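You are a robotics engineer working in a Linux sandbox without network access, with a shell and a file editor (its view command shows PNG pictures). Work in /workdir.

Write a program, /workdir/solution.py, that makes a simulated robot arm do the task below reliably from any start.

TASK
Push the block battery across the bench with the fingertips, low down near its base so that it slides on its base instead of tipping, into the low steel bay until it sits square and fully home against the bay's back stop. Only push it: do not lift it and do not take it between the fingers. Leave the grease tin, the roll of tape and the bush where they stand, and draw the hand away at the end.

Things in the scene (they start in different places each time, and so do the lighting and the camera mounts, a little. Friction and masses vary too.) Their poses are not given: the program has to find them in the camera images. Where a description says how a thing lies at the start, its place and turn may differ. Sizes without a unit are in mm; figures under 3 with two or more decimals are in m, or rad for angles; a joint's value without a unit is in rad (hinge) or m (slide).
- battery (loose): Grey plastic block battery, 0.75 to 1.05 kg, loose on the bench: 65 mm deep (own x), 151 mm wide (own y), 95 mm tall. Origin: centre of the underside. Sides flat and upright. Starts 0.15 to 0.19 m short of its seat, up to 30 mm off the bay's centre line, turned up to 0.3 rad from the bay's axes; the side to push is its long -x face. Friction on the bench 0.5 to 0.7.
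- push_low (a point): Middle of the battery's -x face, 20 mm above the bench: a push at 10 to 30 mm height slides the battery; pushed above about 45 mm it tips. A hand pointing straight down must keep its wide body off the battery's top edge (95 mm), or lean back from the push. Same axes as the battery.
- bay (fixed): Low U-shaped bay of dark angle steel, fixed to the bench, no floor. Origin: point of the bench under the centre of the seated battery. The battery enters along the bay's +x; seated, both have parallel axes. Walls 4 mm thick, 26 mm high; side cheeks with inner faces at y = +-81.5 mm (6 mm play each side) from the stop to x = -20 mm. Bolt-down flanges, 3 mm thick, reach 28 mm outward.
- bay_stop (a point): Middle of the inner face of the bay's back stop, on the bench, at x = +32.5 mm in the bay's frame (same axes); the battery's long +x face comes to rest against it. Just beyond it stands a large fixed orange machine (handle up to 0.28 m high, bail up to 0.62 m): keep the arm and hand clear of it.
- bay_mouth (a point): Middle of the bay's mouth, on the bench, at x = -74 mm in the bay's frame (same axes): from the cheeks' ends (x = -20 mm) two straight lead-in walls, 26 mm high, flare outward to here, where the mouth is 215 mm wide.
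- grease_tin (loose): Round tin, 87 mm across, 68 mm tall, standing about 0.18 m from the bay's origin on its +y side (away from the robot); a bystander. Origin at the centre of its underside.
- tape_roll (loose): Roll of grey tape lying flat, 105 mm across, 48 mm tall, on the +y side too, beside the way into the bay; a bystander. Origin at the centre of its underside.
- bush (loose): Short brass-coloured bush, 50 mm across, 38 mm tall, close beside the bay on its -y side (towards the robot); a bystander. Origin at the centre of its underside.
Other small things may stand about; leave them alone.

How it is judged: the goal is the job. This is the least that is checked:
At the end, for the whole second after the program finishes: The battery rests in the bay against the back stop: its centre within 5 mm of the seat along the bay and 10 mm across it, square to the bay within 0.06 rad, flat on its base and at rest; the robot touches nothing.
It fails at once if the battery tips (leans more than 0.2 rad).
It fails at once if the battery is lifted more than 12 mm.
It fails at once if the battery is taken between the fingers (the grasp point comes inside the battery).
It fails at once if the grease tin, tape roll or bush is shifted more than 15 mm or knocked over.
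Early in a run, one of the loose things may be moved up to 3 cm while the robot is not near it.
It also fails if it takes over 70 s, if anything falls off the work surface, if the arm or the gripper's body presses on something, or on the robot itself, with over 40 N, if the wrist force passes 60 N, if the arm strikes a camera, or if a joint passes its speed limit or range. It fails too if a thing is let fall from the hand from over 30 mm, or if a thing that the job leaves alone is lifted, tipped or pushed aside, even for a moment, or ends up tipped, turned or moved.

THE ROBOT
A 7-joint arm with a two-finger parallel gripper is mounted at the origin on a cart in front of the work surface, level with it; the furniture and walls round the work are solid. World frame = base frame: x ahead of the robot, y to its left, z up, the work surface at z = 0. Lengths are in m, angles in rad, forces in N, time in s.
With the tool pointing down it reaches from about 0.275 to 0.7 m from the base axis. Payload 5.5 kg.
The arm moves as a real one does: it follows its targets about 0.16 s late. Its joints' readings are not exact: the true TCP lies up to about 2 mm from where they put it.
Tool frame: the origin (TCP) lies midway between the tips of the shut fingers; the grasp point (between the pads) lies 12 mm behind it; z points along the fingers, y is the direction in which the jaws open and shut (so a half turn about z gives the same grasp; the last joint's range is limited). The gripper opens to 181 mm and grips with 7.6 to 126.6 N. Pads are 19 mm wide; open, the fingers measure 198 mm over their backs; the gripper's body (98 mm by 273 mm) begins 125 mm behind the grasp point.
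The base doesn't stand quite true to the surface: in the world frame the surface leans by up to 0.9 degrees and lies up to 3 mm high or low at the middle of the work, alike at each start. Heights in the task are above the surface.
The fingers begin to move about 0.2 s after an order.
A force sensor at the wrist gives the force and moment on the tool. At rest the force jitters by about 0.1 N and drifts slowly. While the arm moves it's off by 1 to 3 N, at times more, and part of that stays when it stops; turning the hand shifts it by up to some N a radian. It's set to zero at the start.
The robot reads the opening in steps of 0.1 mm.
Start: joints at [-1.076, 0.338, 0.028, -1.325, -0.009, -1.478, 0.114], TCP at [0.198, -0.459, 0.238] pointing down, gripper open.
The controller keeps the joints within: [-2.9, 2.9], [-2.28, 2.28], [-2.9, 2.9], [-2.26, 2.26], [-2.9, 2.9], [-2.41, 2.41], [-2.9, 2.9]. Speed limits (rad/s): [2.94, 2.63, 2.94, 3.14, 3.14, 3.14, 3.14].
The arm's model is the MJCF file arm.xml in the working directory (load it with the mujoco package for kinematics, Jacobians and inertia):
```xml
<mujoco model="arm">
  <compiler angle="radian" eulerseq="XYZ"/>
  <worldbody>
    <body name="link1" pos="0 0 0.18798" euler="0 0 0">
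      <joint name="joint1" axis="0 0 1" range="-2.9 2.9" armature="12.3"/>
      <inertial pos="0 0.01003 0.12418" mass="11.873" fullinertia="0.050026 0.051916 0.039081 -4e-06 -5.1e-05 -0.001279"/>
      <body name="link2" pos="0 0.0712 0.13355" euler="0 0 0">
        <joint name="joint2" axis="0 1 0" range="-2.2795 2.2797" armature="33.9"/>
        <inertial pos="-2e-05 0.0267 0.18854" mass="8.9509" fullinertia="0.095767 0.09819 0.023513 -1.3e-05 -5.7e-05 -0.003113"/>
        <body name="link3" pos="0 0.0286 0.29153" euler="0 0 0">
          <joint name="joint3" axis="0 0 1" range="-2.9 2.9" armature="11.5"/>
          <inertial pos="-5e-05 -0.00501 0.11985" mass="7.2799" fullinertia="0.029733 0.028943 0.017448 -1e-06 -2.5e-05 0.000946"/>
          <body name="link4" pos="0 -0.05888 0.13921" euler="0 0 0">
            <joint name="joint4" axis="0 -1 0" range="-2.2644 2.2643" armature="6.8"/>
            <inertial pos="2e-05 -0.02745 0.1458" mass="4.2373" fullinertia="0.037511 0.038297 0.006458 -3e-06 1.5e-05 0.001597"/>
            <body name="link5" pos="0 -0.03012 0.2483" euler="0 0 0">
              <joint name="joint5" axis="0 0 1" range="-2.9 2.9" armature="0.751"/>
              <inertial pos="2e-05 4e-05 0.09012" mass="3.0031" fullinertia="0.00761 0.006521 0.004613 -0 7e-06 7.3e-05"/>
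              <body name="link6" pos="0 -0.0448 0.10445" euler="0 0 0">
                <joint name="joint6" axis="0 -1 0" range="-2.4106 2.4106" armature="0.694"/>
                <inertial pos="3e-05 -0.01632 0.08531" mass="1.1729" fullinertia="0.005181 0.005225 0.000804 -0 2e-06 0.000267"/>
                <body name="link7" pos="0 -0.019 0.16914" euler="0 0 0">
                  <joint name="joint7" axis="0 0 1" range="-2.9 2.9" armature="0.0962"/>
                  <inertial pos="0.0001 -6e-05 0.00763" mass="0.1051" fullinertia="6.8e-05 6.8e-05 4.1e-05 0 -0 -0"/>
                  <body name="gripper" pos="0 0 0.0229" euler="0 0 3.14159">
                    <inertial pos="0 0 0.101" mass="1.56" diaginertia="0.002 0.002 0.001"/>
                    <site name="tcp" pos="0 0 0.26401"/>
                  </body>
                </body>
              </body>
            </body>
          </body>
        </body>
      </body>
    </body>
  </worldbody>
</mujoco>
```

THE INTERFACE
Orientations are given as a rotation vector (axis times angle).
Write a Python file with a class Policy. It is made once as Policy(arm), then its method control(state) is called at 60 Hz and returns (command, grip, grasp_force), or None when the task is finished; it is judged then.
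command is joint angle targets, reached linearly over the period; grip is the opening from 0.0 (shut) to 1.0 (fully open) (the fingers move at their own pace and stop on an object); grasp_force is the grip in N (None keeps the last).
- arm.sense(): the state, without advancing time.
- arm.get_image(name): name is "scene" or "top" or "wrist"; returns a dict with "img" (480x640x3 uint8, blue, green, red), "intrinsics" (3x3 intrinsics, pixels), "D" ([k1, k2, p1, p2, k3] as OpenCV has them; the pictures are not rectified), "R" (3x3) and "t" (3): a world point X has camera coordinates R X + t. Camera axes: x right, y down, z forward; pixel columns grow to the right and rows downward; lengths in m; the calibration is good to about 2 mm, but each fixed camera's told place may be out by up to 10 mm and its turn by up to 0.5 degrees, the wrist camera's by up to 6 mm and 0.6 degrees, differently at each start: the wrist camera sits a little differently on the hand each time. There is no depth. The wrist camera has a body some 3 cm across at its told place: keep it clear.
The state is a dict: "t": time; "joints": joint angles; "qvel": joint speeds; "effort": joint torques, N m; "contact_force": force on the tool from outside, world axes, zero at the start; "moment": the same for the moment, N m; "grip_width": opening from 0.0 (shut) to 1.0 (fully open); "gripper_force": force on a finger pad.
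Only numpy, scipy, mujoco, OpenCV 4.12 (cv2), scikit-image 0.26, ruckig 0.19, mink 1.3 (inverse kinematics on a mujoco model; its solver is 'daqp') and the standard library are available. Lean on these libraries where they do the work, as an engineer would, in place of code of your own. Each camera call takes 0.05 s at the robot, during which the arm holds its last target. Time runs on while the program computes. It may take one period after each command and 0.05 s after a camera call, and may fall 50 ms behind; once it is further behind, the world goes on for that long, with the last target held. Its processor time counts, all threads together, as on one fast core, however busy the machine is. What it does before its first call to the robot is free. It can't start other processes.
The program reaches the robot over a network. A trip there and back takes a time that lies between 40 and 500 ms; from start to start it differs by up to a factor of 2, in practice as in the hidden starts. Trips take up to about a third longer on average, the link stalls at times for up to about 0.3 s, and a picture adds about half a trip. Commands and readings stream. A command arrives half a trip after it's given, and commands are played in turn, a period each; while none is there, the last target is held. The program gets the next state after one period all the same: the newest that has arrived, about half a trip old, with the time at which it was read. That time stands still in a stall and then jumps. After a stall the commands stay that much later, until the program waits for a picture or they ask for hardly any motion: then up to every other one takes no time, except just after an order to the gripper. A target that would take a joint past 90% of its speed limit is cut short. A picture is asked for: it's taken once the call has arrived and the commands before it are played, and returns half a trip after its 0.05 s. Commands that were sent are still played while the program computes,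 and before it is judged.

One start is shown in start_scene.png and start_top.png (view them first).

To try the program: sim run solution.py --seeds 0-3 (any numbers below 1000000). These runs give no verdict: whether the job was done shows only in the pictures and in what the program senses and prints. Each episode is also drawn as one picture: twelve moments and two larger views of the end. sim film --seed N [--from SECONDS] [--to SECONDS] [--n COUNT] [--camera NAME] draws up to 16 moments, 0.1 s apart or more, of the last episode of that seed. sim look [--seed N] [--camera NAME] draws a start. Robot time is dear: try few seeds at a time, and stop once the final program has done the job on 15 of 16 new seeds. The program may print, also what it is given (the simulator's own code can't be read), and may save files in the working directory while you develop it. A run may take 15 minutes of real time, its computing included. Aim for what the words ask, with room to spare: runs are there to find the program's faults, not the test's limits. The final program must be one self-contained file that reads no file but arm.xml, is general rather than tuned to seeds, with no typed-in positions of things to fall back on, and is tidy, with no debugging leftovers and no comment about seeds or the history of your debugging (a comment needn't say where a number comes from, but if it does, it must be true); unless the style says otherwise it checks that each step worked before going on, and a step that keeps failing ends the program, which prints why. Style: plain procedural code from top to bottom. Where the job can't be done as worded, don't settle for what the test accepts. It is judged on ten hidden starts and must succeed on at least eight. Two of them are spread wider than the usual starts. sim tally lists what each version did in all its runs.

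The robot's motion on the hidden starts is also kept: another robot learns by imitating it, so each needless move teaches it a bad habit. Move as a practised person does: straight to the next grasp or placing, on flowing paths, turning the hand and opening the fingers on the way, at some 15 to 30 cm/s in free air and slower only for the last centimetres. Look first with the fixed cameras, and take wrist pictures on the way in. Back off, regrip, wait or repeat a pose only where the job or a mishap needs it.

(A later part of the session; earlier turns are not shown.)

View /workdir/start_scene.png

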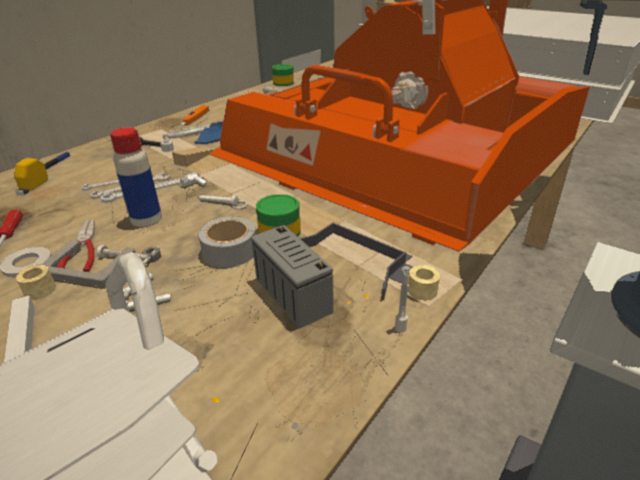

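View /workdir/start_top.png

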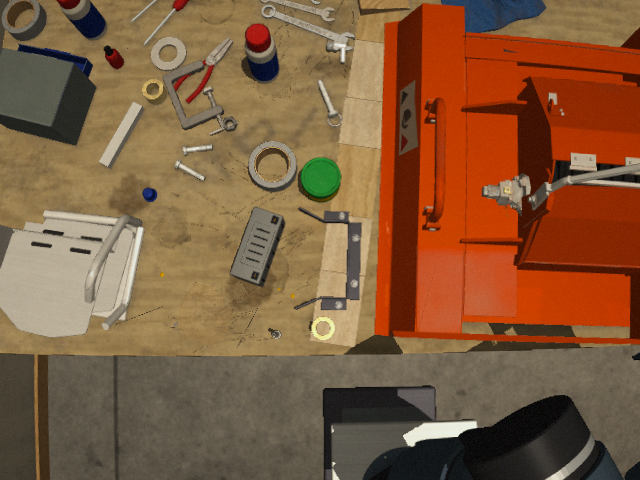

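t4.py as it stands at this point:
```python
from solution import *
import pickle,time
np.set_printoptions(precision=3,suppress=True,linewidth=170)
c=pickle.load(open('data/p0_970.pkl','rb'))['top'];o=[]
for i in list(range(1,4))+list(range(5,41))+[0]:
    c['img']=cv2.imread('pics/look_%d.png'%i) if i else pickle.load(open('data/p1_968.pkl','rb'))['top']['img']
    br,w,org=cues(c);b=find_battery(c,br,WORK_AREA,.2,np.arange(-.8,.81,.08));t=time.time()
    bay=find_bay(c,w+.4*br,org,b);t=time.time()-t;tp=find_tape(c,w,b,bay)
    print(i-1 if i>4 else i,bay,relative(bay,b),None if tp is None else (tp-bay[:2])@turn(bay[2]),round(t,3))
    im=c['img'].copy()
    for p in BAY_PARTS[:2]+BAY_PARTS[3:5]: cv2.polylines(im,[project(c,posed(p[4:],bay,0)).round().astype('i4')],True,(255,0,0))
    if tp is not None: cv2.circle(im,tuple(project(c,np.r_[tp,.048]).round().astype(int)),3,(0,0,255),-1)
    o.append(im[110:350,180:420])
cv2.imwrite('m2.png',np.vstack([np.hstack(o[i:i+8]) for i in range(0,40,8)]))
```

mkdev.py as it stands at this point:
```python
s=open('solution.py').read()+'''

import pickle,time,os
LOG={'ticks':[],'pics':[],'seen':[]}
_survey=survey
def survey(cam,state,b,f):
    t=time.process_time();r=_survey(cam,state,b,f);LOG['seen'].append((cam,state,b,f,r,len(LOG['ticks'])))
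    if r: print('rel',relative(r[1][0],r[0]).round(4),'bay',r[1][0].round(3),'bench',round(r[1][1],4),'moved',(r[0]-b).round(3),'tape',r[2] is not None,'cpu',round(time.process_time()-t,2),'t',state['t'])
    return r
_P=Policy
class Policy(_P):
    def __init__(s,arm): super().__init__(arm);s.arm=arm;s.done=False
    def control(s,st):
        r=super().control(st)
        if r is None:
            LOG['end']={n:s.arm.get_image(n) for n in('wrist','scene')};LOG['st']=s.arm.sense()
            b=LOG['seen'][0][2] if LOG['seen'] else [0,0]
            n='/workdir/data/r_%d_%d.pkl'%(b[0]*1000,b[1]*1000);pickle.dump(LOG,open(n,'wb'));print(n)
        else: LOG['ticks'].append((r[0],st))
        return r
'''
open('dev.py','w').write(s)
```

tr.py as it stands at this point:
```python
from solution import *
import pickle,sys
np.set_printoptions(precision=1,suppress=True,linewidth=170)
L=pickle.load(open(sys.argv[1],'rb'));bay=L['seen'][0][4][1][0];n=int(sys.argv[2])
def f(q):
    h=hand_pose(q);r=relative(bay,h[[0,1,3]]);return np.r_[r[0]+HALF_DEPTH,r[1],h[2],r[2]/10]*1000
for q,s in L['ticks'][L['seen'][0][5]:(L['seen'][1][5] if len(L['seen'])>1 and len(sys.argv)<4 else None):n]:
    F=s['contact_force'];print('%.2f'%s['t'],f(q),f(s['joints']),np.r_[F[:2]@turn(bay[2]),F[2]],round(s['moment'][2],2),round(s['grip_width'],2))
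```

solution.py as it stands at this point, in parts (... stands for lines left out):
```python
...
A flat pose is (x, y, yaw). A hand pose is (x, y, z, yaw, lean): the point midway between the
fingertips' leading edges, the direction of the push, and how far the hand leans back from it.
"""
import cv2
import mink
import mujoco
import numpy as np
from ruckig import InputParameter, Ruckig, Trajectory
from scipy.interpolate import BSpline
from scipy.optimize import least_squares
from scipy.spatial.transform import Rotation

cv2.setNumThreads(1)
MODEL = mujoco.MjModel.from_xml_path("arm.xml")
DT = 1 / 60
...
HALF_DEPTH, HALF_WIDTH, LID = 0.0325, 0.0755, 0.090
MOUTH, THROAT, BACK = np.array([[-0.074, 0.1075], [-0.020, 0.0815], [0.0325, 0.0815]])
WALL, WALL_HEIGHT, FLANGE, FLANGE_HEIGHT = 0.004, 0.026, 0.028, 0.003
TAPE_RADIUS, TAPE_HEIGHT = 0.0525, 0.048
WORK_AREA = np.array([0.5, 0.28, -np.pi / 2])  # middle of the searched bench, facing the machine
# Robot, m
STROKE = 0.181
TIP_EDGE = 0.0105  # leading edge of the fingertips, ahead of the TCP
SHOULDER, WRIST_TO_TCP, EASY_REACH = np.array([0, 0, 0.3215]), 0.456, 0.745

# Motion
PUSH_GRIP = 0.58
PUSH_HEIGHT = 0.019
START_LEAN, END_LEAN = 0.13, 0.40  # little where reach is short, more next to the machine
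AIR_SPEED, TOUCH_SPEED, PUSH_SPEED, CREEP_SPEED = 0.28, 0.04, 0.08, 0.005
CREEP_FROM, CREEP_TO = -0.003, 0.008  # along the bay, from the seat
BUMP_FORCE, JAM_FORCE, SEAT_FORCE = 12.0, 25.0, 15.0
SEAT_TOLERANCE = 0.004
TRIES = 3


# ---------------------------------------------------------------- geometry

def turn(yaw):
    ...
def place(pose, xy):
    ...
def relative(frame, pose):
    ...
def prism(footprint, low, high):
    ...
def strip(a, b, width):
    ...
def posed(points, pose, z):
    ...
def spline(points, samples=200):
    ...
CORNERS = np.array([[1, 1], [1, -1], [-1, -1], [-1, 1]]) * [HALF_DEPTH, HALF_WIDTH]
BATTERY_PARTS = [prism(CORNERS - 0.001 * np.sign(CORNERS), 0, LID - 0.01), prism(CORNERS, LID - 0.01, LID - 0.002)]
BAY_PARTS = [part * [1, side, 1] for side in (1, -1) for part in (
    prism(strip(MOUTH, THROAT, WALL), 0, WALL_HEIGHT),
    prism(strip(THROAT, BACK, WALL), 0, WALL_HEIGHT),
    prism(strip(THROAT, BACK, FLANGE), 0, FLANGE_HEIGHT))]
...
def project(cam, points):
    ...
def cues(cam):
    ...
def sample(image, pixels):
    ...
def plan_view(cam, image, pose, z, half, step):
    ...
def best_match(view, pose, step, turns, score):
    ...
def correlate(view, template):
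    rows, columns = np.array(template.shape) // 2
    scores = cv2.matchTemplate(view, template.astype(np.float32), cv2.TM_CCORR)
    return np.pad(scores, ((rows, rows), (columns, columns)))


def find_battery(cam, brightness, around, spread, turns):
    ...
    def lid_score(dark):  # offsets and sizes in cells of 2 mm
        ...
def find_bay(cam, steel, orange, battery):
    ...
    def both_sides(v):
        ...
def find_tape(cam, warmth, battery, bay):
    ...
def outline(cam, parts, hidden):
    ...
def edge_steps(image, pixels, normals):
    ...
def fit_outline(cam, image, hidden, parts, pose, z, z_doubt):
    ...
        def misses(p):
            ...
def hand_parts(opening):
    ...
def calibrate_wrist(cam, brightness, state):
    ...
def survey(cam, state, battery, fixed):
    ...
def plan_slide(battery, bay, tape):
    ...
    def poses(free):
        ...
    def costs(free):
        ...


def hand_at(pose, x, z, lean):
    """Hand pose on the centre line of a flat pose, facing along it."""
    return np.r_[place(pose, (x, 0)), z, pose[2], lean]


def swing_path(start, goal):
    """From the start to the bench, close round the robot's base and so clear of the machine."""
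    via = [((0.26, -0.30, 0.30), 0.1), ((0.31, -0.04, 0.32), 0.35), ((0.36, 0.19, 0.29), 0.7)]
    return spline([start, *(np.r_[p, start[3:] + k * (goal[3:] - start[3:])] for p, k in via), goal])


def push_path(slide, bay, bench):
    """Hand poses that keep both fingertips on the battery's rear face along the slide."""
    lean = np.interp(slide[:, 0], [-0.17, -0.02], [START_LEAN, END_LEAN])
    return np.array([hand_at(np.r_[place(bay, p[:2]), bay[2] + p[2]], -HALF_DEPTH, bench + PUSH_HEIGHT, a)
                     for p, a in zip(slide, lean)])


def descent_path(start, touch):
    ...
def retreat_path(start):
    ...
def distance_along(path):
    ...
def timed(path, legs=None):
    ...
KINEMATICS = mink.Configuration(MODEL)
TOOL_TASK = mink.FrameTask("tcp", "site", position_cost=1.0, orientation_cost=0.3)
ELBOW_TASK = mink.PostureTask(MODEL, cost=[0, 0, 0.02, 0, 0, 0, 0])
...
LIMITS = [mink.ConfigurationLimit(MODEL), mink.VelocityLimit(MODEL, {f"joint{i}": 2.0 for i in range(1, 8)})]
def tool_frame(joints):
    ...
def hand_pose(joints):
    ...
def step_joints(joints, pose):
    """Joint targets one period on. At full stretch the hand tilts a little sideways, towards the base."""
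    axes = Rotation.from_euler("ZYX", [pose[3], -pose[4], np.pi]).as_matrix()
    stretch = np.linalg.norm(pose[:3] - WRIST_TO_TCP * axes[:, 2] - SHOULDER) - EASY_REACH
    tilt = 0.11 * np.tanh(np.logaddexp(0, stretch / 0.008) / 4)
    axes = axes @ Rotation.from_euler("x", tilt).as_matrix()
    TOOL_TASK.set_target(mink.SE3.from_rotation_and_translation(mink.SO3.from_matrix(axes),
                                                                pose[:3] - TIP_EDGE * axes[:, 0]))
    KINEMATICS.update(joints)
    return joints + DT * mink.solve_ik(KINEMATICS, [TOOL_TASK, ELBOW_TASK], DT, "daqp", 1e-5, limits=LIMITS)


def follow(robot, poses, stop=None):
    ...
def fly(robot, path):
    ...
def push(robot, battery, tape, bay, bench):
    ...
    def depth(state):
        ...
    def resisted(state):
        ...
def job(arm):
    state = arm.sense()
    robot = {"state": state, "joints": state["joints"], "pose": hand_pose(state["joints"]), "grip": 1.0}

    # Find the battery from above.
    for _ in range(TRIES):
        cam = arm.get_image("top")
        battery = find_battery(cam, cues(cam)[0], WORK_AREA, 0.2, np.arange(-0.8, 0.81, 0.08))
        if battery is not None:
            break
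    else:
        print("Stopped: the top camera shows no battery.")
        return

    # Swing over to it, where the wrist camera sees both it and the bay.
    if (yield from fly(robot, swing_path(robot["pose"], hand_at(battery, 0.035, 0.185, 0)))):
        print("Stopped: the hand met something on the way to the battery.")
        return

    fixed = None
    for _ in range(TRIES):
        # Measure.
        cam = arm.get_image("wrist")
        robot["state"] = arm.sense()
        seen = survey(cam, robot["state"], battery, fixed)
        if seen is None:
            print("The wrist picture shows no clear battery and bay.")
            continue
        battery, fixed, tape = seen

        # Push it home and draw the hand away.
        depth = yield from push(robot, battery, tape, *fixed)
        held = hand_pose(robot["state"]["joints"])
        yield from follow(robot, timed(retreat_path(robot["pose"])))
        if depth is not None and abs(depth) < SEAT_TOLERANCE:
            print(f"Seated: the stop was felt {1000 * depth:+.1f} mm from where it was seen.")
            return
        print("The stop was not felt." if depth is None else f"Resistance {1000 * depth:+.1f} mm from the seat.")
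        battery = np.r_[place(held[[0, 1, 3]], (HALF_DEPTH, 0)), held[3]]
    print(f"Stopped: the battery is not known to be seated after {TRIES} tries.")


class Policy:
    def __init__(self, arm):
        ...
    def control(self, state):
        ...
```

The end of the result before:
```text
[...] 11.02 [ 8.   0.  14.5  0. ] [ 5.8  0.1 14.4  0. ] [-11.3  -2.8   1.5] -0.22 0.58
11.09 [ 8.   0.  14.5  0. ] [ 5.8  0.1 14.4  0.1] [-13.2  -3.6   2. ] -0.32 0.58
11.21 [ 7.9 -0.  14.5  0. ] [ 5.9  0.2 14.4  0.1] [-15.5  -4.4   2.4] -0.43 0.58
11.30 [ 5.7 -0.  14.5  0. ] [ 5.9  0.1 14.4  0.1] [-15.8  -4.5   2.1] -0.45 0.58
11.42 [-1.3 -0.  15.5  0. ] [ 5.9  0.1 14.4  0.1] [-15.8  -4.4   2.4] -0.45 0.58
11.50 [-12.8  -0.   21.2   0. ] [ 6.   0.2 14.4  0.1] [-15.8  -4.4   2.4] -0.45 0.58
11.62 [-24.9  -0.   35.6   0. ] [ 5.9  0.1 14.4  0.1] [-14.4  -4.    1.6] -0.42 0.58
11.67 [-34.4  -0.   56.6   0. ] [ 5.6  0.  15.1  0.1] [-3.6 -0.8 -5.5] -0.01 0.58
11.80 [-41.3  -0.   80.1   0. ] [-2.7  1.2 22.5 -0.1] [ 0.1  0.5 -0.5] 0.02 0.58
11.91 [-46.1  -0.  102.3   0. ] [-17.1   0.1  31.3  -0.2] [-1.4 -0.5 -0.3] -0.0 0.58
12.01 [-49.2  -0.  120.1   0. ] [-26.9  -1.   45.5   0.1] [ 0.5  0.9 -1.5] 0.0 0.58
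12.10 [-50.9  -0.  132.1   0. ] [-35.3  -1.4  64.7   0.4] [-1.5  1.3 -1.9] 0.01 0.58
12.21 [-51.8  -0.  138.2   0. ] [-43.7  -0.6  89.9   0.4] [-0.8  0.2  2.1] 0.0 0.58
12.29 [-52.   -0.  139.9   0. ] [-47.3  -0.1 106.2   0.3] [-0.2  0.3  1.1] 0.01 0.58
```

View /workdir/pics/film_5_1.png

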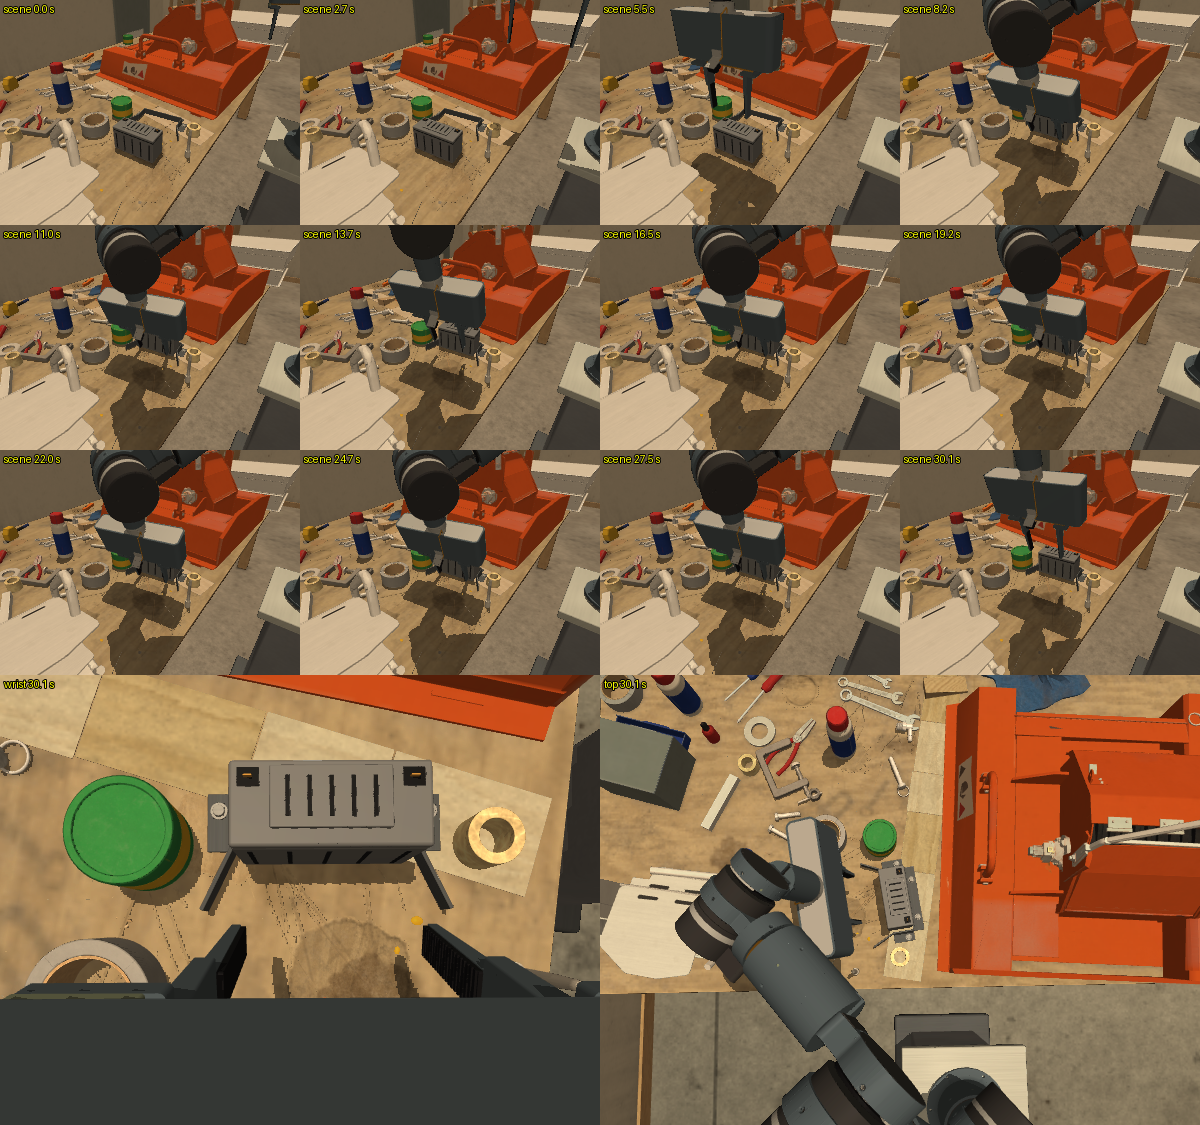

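```bash
cd /workdir; export OMP_NUM_THREADS=1 OPENBLAS_NUM_THREADS=1; python - <<'E'
s=open('solution.py').read()
def rep(a,b):
    global s
    assert a in s,a
    s=s.replace(a,b)
rep('''    rows, columns = np.array(template.shape) // 2
    scores = cv2.matchTemplate(view, template.astype(np.float32), cv2.TM_CCORR)
    return np.pad(scores, ((rows, rows), (columns, columns)))
''','''    """Correlation with a sparse template; zero where the template does not fit in the view."""
    i, j = np.nonzero(template)
    scores = sliding_window_view(view, template.shape)[:, :, i, j] @ template[i, j]
    return np.pad(scores, [(n // 2, n // 2) for n in template.shape])
''')
rep("from ruckig","from numpy.lib.stride_tricks import sliding_window_view\nfrom ruckig")
rep("START_LEAN, END_LEAN = 0.13, 0.40  # little where reach is short, more next to the machine","LEANS = np.linspace(0.26, 0.12, 8)  # the first that is within easy reach is used")
rep('''    lean = np.interp(slide[:, 0], [-0.17, -0.02], [START_LEAN, END_LEAN])
    return np.array([hand_at(np.r_[place(bay, p[:2]), bay[2] + p[2]], -HALF_DEPTH, bench + PUSH_HEIGHT, a)
                     for p, a in zip(slide, lean)])
''','''    poses = np.c_[place(bay, slide[:, :2]), bay[2] + slide[:, 2]]
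    lean = next((a for a in LEANS if stretch(hand_at(poses[0], -HALF_DEPTH - 0.03, 0.05, a)) < 0), LEANS[-1])
    return np.array([hand_at(pose, -HALF_DEPTH, bench + PUSH_HEIGHT, lean) for pose in poses])
''')
rep('''def swing_path''','''def hand_axes(pose):
    return Rotation.from_euler("ZYX", [pose[3], -pose[4], np.pi]).as_matrix()


def stretch(pose):
    """How far the wrist is beyond easy reach of the shoulder."""
    return np.linalg.norm(pose[:3] - WRIST_TO_TCP * hand_axes(pose)[:, 2] - SHOULDER) - EASY_REACH


def swing_path''')
rep('''    axes = Rotation.from_euler("ZYX", [pose[3], -pose[4], np.pi]).as_matrix()
    stretch = np.linalg.norm(pose[:3] - WRIST_TO_TCP * axes[:, 2] - SHOULDER) - EASY_REACH
    tilt = 0.11 * np.tanh(np.logaddexp(0, stretch / 0.008) / 4)
    axes = axes @ Rotation''','''    tilt = 0.11 * np.tanh(np.logaddexp(0, stretch(pose) / 0.008) / 5)
    axes = hand_axes(pose) @ Rotation''')
rep("PUSH_HEIGHT = 0.019","PUSH_HEIGHT = 0.021")
rep("0.28, 0.04, 0.08, 0.005","0.28, 0.04, 0.07, 0.006")
rep("-0.003, 0.008","-0.002, 0.013")
rep("12.0, 25.0, 15.0","12.0, 22.0, 12.0")
rep("abs(depth) < SEAT_TOLERANCE","depth > -SEAT_TOLERANCE")
open('solution.py','w').write(s)
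E
python t4.py | tail -3; python - <<'E'
from solution import *
np.set_printoptions(precision=3,suppress=True,linewidth=170)
for b in ([.57,.36,-1.5],[.58,.3,-2.05],[.6,.4,-1.8],[.6,.3,-2.3],[.4,.3,-1.1],[.4,.2,-1.9],[.5,.42,-1.3]):
    b=np.array(b);q=np.array([-1.076, 0.338, 0.028, -1.325, -0.009, -1.478, 0.114]);bay=np.r_[place(b,(.17,.02)),np.clip(b[2],-1.85,-1.4)]
    sw=swing_path(hand_pose(q),hand_at(b,.035,.185,0));st=push_path(plan_slide(b,bay,None),bay,0);P=np.vstack([timed(sw),timed(np.vstack([descent_path(sw[-1],st[0]),st[1:]]))])
    Q=[];E=[];T=[]
    for p in P: q=step_joints(q,p);Q.append(q);E.append(hand_pose(q)-p);T.append(tool_frame(q)[1][2,1])
    Q=np.array(Q);print(b,st[0,4],'err',abs(np.array(E)).max(0),'tilt',np.max(np.abs(T)).round(3),'\n   v',abs(np.diff(Q,axis=0)).max(0)*60,'q4',Q[:,3].max().round(2),'q7',Q[:,6].max().round(2))
E
python mkdev.py; sim run dev.py --seeds 0; sim run dev.py --seeds 7;  sim run dev.py --seeds 20; sim run dev.py --seeds 35
```

```text
38 [ 0.51   0.067 -1.571] [-0.149 -0.024  0.   ] [-0.139  0.192] 0.031
39 [ 0.474  0.089 -1.711] [-0.161  0.015 -0.18 ] [-0.151  0.18 ] 0.027
0 [ 0.467  0.046 -1.851] [-0.154  0.025  0.12 ] [-0.139  0.18 ] 0.026
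[ 0.57  0.36 -1.5 ] 0.12 err [0. 0. 0. 0. 0.] tilt 0.041 
   v [0.917 0.705 0.07  1.331 0.182 0.74  1.153] q4 -0.61 q7 2.3
[ 0.58  0.3  -2.05] 0.12 err [0. 0. 0. 0. 0.] tilt 0.053 
   v [0.912 0.853 0.07  1.769 0.34  0.92  1.193] q4 -0.5 q7 2.72
[ 0.6  0.4 -1.8] 0.12 err [0.004 0.004 0.002 0.002 0.022] tilt 0.121 
   v [0.914 1.308 1.97  2.    2.    1.574 1.48 ] q4 0.96 q7 2.57
[ 0.6  0.3 -2.3] 0.12 err [0.011 0.01  0.004 0.024 0.026] tilt 0.093 
   v [0.909 1.313 1.771 2.    2.    1.537 2.   ] q4 1.18 q7 2.9
[ 0.4  0.3 -1.1] 0.26 err [0. 0. 0. 0. 0.] tilt 0.0 
   v [0.918 0.624 0.07  1.266 0.506 0.973 1.843] q4 -1.32 q7 2.28
[ 0.4  0.2 -1.9] 0.26 err [0. 0. 0. 0. 0.] tilt 0.0 
   v [0.914 0.747 0.07  1.163 0.257 0.675 1.147] q4 -1.32 q7 2.72
[ 0.5   0.42 -1.3 ] 0.16 err [0. 0. 0. 0. 0.] tilt 0.009 
   v [0.918 0.701 0.07  1.467 0.205 0.929 1.277] q4 -0.69 q7 2.27
seed 0: ran (12.86 s, 0.28 s of it while the program computed)
  peaks (forces smoothed over 0.04 s; joint_speed as a share of its limit): {'wrist_N': 18.65, 'joint_speed': 0.34}
  printed:
    rel [-0.1569  0.0224  0.1438] bay [ 0.509  0.057 -1.817] bench -0.0056 moved [-0.003  0.004 -0.022] tape True cpu 2.42 t 4.15
    Seated: the stop was felt +3.6 mm from where it was seen.
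    /workdir/data/r_571_200.pkl
seed 0 drawn, picture: /workdir/pics/film_6_0.png
1 run
seed 7: ran (13.7 s, 0.35 s of it while the program computed)
  peaks (forces smoothed over 0.04 s; joint_speed as a share of its limit): {'wrist_N': 19.38, 'joint_speed': 0.33}
  printed:
    rel [-0.1776  0.0215  0.1934] bay [ 0.537  0.168 -1.722] bench -0.0045 moved [0.001 0.003 0.042] tape True cpu 0.57 t 4.5667
    Seated: the stop was felt +3.5 mm from where it was seen.
    /workdir/data/r_584_338.pkl
seed 7 drawn, picture: /workdir/pics/film_7_7.png
1 run
seed 20: ran (13.97 s, 0.3 s of it while the program computed)
  peaks (forces smoothed over 0.04 s; joint_speed as a share of its limit): {'wrist_N': 24.73, 'joint_speed': 0.31}
  printed:
    rel [-0.1723 -0.0275  0.3004] bay [ 0.519  0.068 -1.604] bench -0.0055 moved [0.004 0.015 0.027] tape True cpu 1.53 t 4.2417
    Seated: the stop was felt +5.0 mm from where it was seen.
    /workdir/data/r_492_226.pkl
seed 20 drawn, picture: /workdir/pics/film_8_20.png
1 run
seed 35: ran (14.14 s, 0.95 s of it while the program computed)
  peaks (forces smoothed over 0.04 s; joint_speed as a share of its limit): {'wrist_N': 17.0, 'joint_speed': 0.31}
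  printed:
    rel [-0.1849 -0.0309  0.2475] bay [ 0.488  0.117 -1.42 ] bench -0.0043 moved [ 0.005  0.003 -0.002] tape True cpu 1.86 t 4.6417
    Seated: the stop was felt +5.0 mm from where it was seen.
    /workdir/data/r_425_291.pkl
seed 35 drawn, picture: /workdir/pics/film_9_35.png
1 run
```

```bash
cd /workdir; export OMP_NUM_THREADS=1 OPENBLAS_NUM_THREADS=1; cat > an.py <<'E'
from solution import *
import pickle,sys,glob,os
np.set_printoptions(precision=1,suppress=True,linewidth=190)
fs=sorted(glob.glob('data/r_*'),key=os.path.getmtime)[-int(sys.argv[1]):];o=[]
def mark(cam,items):
    im=(255*(cam['img'][:370]/255)**.7).astype('u1')
    for parts,p,z,hid in items:
        for u in project(cam,outline(cam,[posed(a,p,z) for a in parts],hid)[0]): cv2.circle(im,tuple((u*4).round().astype(int)),2,(0,0,255),-1,cv2.LINE_AA,2)
    return im
for fn in fs:
    L=pickle.load(open(fn,'rb'));c0,s0,_,_,r,k0=L['seen'][0];b0,(bay,z),tape=r
    br,w,or0=cues(c0);c1=calibrate_wrist(c0,br,s0);tcp,ax=tool_frame(s0['joints'])
    m=lambda c:ax.T@(-c['R'].T@c['t']-tcp)*1000
    cam=L['end']['wrist'];br,w,org=cues(cam);cam=calibrate_wrist(cam,br,L['st'])
    b=find_battery(cam,br,bay,.02,[-.05,0,.05]);found=b is not None
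    if b is None:b=bay
    b,_,a1=fit_outline(cam,w,org,BATTERY_PARTS,b,z,.0002)
    hid=org.astype('u1');cv2.fillConvexPoly(hid,cv2.convexHull(project(cam,posed(prism(CORNERS*1.08,0,.095),b,z)).astype('i4')),1)
    by,z2,a2=fit_outline(cam,w+.4*br,hid>0,BAY_PARTS,bay,z,.004)
    T=L['ticks'][k0:];F=np.array([np.r_[s['contact_force'][:2]@turn(bay[2]),s['contact_force'][2]] for q,s in T]);H=np.array([hand_pose(s['joints']) for q,s in T])
    X=np.array([relative(bay,h[[0,1,3]]) for h in H]);X[:,0]+=HALF_DEPTH;mid=(X[:,0]>-.08)&(X[:,0]<-.01)&(np.arange(len(X))<X[:,0].argmax())&(H[:,2]<.04)
    print(fn[5:],'mount',m(c0),'corr',m(c1)-m(c0),'END',relative(by,b)*1000,found,a1,a2,'bay shift',relative(bay,by)*1000,'z2',round(z2*1000,1),'Fmid',abs(F[mid]).max(0),'zmin',round(H[:,2].min()*1000,1),'lean',H[X[:,0].argmax(),4].round(2))
    o.append(np.hstack([mark(c1,[(BAY_PARTS,bay,z,or0),(BATTERY_PARTS,b0,z,or0)]),mark(cam,[(BAY_PARTS,by,z2,hid>0),(BATTERY_PARTS,b,z,org)]),cv2.resize(L['end']['scene']['img'][150:335,160:480],None,fx=2,fy=2)]))
for i in range(0,len(o),4): cv2.imwrite('a%d.png'%(i//4),np.vstack(o[i:i+4]))
E
python an.py 4; python tr.py data/r_492_226.pkl 6
```

View /workdir/a0.png

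```text
r_571_200.pkl mount [  69.   -24.4 -245.4] corr [ 4.5 -1.   4.4] END [ 0.9 -2.7  5. ] True 261 183 bay shift [-1.4 -5.2 -3.1] z2 -4.7 Fmid [2.4 1.5 2.1] zmin 13.9 lean 0.26
r_584_338.pkl mount [  69.1  -24.  -245. ] corr [1.5 0.3 4.3] END [1.  0.8 1.9] True 285 327 bay shift [-0.5 -4.6 -5.6] z2 -2.5 Fmid [2.6 1.2 2.4] zmin 14.3 lean 0.12
r_492_226.pkl mount [  68.6  -23.9 -245.9] corr [ 1.8 -1.   5.8] END [-0.2 -4.4 -3.4] True 222 234 bay shift [ 0.4 -3.8  7.5] z2 -4.5 Fmid [4.7 1.7 4.8] zmin 13.2 lean 0.26
r_425_291.pkl mount [  70.1  -24.4 -245.9] corr [ 3.3 -0.7 -0.4] END [ 1.3 -3.3 -0.1] True 219 255 bay shift [ 0.8 -4.1 -8.7] z2 -4.6 Fmid [3.7 1.3 3.3] zmin 14.7 lean 0.26
3.90 [-91.2 -21.9 185.   27.3] [-90.8 -45.4 197.7  28.4] [-0.3  0.6 -0.7] -0.0 1.0
4.58 [-92.  -22.  184.8  27.3] [-91.4 -22.3 185.4  27.2] [-0.4  0.2  0.1] -0.0 1.0
4.70 [-96.1 -22.9 183.8  27.4] [-91.3 -22.2 185.1  27.2] [-0.   0.1  0.3] -0.01 1.0
4.80 [-105.5  -24.9  181.2   27.7] [-91.4 -22.1 185.   27.2] [-0.2  0.2  0.3] 0.01 1.0
4.89 [-120.5  -28.2  176.6   28.1] [-91.5 -21.9 184.8  27.2] [0.1 0.2 0.1] -0.01 0.97
5.00 [-140.7  -32.5  169.2   28.6] [-94.4 -22.2 183.8  27. ] [1.2 0.1 0.4] -0.01 0.86
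5.10 [-163.8  -37.6  157.6   29.3] [-102.5  -23.7  181.8   27.1] [0.5 0.6 0.4] -0.01 0.74
5.20 [-184.8  -42.3  140.1   29.8] [-115.1  -26.6  178.1   27.7] [ 0.7 -0.2  0.7] -0.0 0.62
5.30 [-196.5  -45.1  115.1   30. ] [-131.8  -29.9  172.6   28.2] [1.6 0.7 1.9] 0.0 0.59
5.38 [-199.7  -46.1   87.4   30. ] [-147.3  -33.   166.3   28.6] [1.5 0.1 0.1] 0.0 0.58
5.50 [-200.6  -46.3   60.6   30. ] [-174.5  -38.5  148.9   29.4] [-0.8 -0.3  1.6] 0.01 0.58
5.60 [-199.2  -45.9   37.8   30. ] [-192.1  -40.8  128.4   29.9] [-0.7 -1.6  0.9] -0.01 0.58
5.70 [-194.1  -44.3   21.7   30. ] [-202.5  -40.7  104.1   30. ] [-1.3 -1.3  1.2] 0.01 0.58
5.80 [-185.2  -41.6   16.3   30. ] [-205.   -42.4   76.9   30. ] [-1.1 -0.3 -0.1] -0.01 0.58
5.89 [-179.3  -39.7   15.6   30. ] [-204.9  -43.1   53.8   30.1] [-1.6  0.  -0.8] 0.0 0.58
5.98 [-175.3  -38.5   15.5   30. ] [-202.2  -43.    34.5   30.3] [-1.4 -0.8 -0.5] 0.02 0.58
6.10 [-171.5  -37.3   15.5   30. ] [-192.7  -43.    19.6   30.6] [-0.9 -0.6 -2.6] -0.01 0.58
6.20 [-167.8  -35.8   15.5   29.6] [-185.2  -42.1   15.6   30.6] [ 0.2  0.1 -0. ] -0.0 0.58
6.28 [-163.5  -34.1   15.5   29. ] [-179.8  -40.5   14.5   30.2] [-0.6 -0.3 -0. ] -0.01 0.58
6.38 [-157.4  -31.5   15.5   27.9] [-175.2  -38.4   15.    29.8] [-0.5 -0.   0.1] -0.0 0.58
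6.38 [-151.   -28.9   15.5   26.6] [-175.2  -38.4   15.    29.8] [-0.5 -0.   0.1] -0.0 0.58
6.58 [-144.5  -26.2   15.5   25.2] [-167.3  -34.9   16.    29.2] [-1.1 -0.3 -0.2] 0.0 0.58
6.69 [-138.   -23.7   15.5   23.7] [-164.5  -34.    15.8   28.9] [-3.  -0.6  3. ] 0.01 0.58
6.79 [-131.5  -21.2   15.5   22.2] [-163.2  -33.4   15.7   28.8] [-4.4 -1.5  3.7] -0.03 0.58
6.88 [-124.9  -18.8   15.5   20.7] [-160.2  -32.4   15.5   28.3] [-3.9 -1.7  3.7] 0.0 0.58
6.98 [-118.3  -16.5   15.5   19.2] [-153.5  -29.9   15.5   27.2] [-3.1 -1.4  3.3] -0.02 0.58
7.10 [-111.7  -14.2   15.5   17.5] [-145.6  -26.6   15.6   25.7] [-2.7 -1.1  1.9] -0.03 0.58
7.16 [-105.1  -12.1   15.5   15.7] [-141.7  -24.9   15.6   24.8] [-3.  -0.4  2.5] -0.02 0.58
7.30 [-98.5  -9.9  15.5  13.6] [-132.4  -21.2   15.7   22.6] [-3.7 -0.6  2.7] -0.02 0.58
7.39 [-91.8  -7.7  15.5  11.1] [-126.4  -19.    15.7   21.2] [-3.2 -0.7  2.5] -0.02 0.58
7.50 [-85.2  -5.6  15.5   8.4] [-119.2  -16.4   15.8   19.6] [-2.8 -0.7  2.4] -0.02 0.58
7.59 [-78.6  -3.6  15.5   5.6] [-113.1  -14.1   15.8   18.1] [-2.3 -0.6  1.1] -0.03 0.58
7.68 [-71.8  -2.   15.5   3.1] [-107.1  -11.6   15.9   16.5] [-2.2 -0.5  1.1] -0.04 0.58
7.79 [-64.9  -0.7  15.5   1.1] [-100.2   -8.8   15.7   14.3] [-3.5 -0.2  2.5] 0.02 0.58
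7.89 [-58.   -0.1  15.5   0.1] [-93.2  -7.9  15.5  11.9] [-3.8  0.8  2.4] 0.14 0.58
7.97 [-51.   -0.   15.5   0. ] [-87.1  -8.1  15.7   9.9] [-2.3 -0.8 -0.3] 0.01 0.58
8.10 [-44.   -0.   15.5   0. ] [-79.2  -4.4  17.1   6.2] [-2.  -0.6 -0.7] -0.05 0.58
8.20 [-37.   -0.   15.5   0. ] [-73.1  -1.9  16.8   3.7] [-3.5  0.4  3.2] -0.02 0.58
8.30 [-30.   -0.   15.5   0. ] [-66.4  -0.5  16.1   1.8] [-2.4 -1.2  2.7] -0.1 0.58
8.38 [-23.   -0.   15.5   0. ] [-61.4   1.3  16.1   0.6] [-3.3 -0.4  3.2] -0.09 0.58
8.48 [-16.   -0.   15.5   0. ] [-54.4   0.6  14.5  -0.2] [-3.   1.5  2.7] 0.09 0.58
8.59 [-9.1 -0.  15.5  0. ] [-46.5  -1.7  13.2  -0.3] [-2.7  0.2  1.9] 0.06 0.58
8.70 [-4.  -0.  15.5  0. ] [-39.2  -1.8  14.2  -0.3] [-1.8 -0.3 -2.2] -0.04 0.58
8.79 [-2.2 -0.  15.5 -0. ] [-32.6  -0.9  15.1  -0.2] [-1.8 -0.5 -2. ] -0.02 0.58
8.89 [-1.6 -0.  15.5 -0. ] [-25.4  -0.4  15.5  -0.2] [-2.1 -0.1 -1.6] -0.01 0.58
8.97 [-1.  -0.  15.5 -0. ] [-19.4  -0.3  15.5  -0.1] [-1.9  0.2 -1.7] 0.0 0.58
9.08 [-0.4 -0.  15.5 -0. ] [-11.8  -0.2  15.5  -0.1] [-2.2  0.5 -2. ] -0.01 0.58
9.18 [ 0.2 -0.  15.5 -0. ] [-6.  -0.2 15.6 -0.1] [-1.5 -0.3 -2. ] -0.01 0.58
9.30 [ 0.8 -0.  15.5 -0. ] [-2.8  0.  15.8 -0.1] [-2.1  0.3 -1.7] -0.04 0.58
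9.39 [ 1.4 -0.  15.5 -0. ] [-1.9  0.1 15.6 -0.1] [-2.4  0.   0.1] -0.04 0.58
9.49 [ 2.  -0.  15.5 -0. ] [-1.4  0.1 15.5 -0. ] [-2.9  0.2  1.5] -0.05 0.58
9.60 [ 2.6 -0.  15.5 -0. ] [-0.7  0.1 15.5  0. ] [-2.9  0.3  1.4] -0.02 0.58
9.70 [ 3.2 -0.  15.5 -0. ] [-0.   0.1 15.6  0. ] [-2.7  0.4  1.1] 0.0 0.58
9.80 [ 3.8 -0.  15.5 -0. ] [ 0.7  0.1 15.6  0. ] [-2.7  0.3  1. ] 0.01 0.58
9.90 [ 4.4 -0.  15.5 -0. ] [ 1.3  0.  15.6 -0. ] [-2.6  0.3  1.1] 0.01 0.58
10.00 [ 5.  -0.  15.5 -0. ] [ 2.   0.1 15.6 -0. ] [-2.8  0.3  1.1] -0.01 0.58
10.09 [ 5.6 -0.  15.5 -0. ] [ 2.6  0.  15.6 -0. ] [-2.6  0.3  0.8] -0.01 0.58
10.19 [ 6.2 -0.  15.5 -0. ] [ 3.2  0.  15.6 -0. ] [-2.9  0.2  0.7] -0.01 0.58
10.28 [ 6.8 -0.  15.5 -0. ] [ 3.8  0.  15.6 -0. ] [-2.6  0.4  0.8] -0.01 0.58
10.38 [ 7.4 -0.  15.5 -0. ] [ 4.4  0.  15.6 -0. ] [-2.6  0.3  1. ] -0.01 0.58
10.49 [ 8.  -0.  15.5 -0. ] [ 4.7  0.1 15.5  0. ] [-6.3 -1.4  2.1] -0.01 0.58
10.59 [ 8.6 -0.  15.5 -0. ] [ 4.9  0.1 15.5  0.1] [-9.1 -2.7  2.5] -0.01 0.58
10.69 [ 8.4 -0.  15.5  0. ] [ 5.   0.1 15.5  0.1] [-13.1  -4.4   3.5] -0.12 0.58
10.78 [ 5.6 -0.  15.6  0. ] [ 5.1  0.2 15.5  0.1] [-16.6  -5.8   4.3] -0.24 0.58
10.90 [-2.2 -0.  17.   0. ] [ 5.2  0.2 15.5  0.1] [-21.2  -8.    5.4] -0.45 0.58
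11.00 [-14.3  -0.   23.9   0. ] [ 5.2  0.2 15.5  0.2] [-20.5  -6.9   7.1] -0.45 0.58
11.10 [-26.   -0.   39.7   0. ] [ 5.3  0.2 15.5  0.2] [-22.3  -8.2   7.1] -0.54 0.58
11.20 [-35.1  -0.   61.4   0. ] [ 5.3  0.2 15.5  0.2] [-21.7  -7.9   6.8] -0.53 0.58
11.29 [-41.6  -0.   84.7   0. ] [ 4.9  0.  15.6  0.3] [-6.7  1.4 -1.4] 0.12 0.58
11.37 [-46.1  -0.  106.3   0. ] [ 3.3 -1.2 17.9  0.1] [ 1.1 -0.6 -1. ] -0.02 0.58
11.48 [-48.9  -0.  123.    0. ] [-8.4  0.7 27.3  0.1] [ 0.5  1.5 -0.1] 0.01 0.58
11.58 [-50.5  -0.  133.8   0. ] [-19.6  -0.1  38.9   0.4] [-0.1  0.8 -0.9] -0.02 0.58
11.69 [-51.1  -0.  138.8   0. ] [-29.1  -0.8  58.8   0.2] [-0.3  0.9 -1.1] 0.0 0.58
11.80 [-51.3  -0.  140.   -0. ] [-36.8   0.3  83.4  -0. ] [-1.5  0.1  0.7] 0.0 0.58
```

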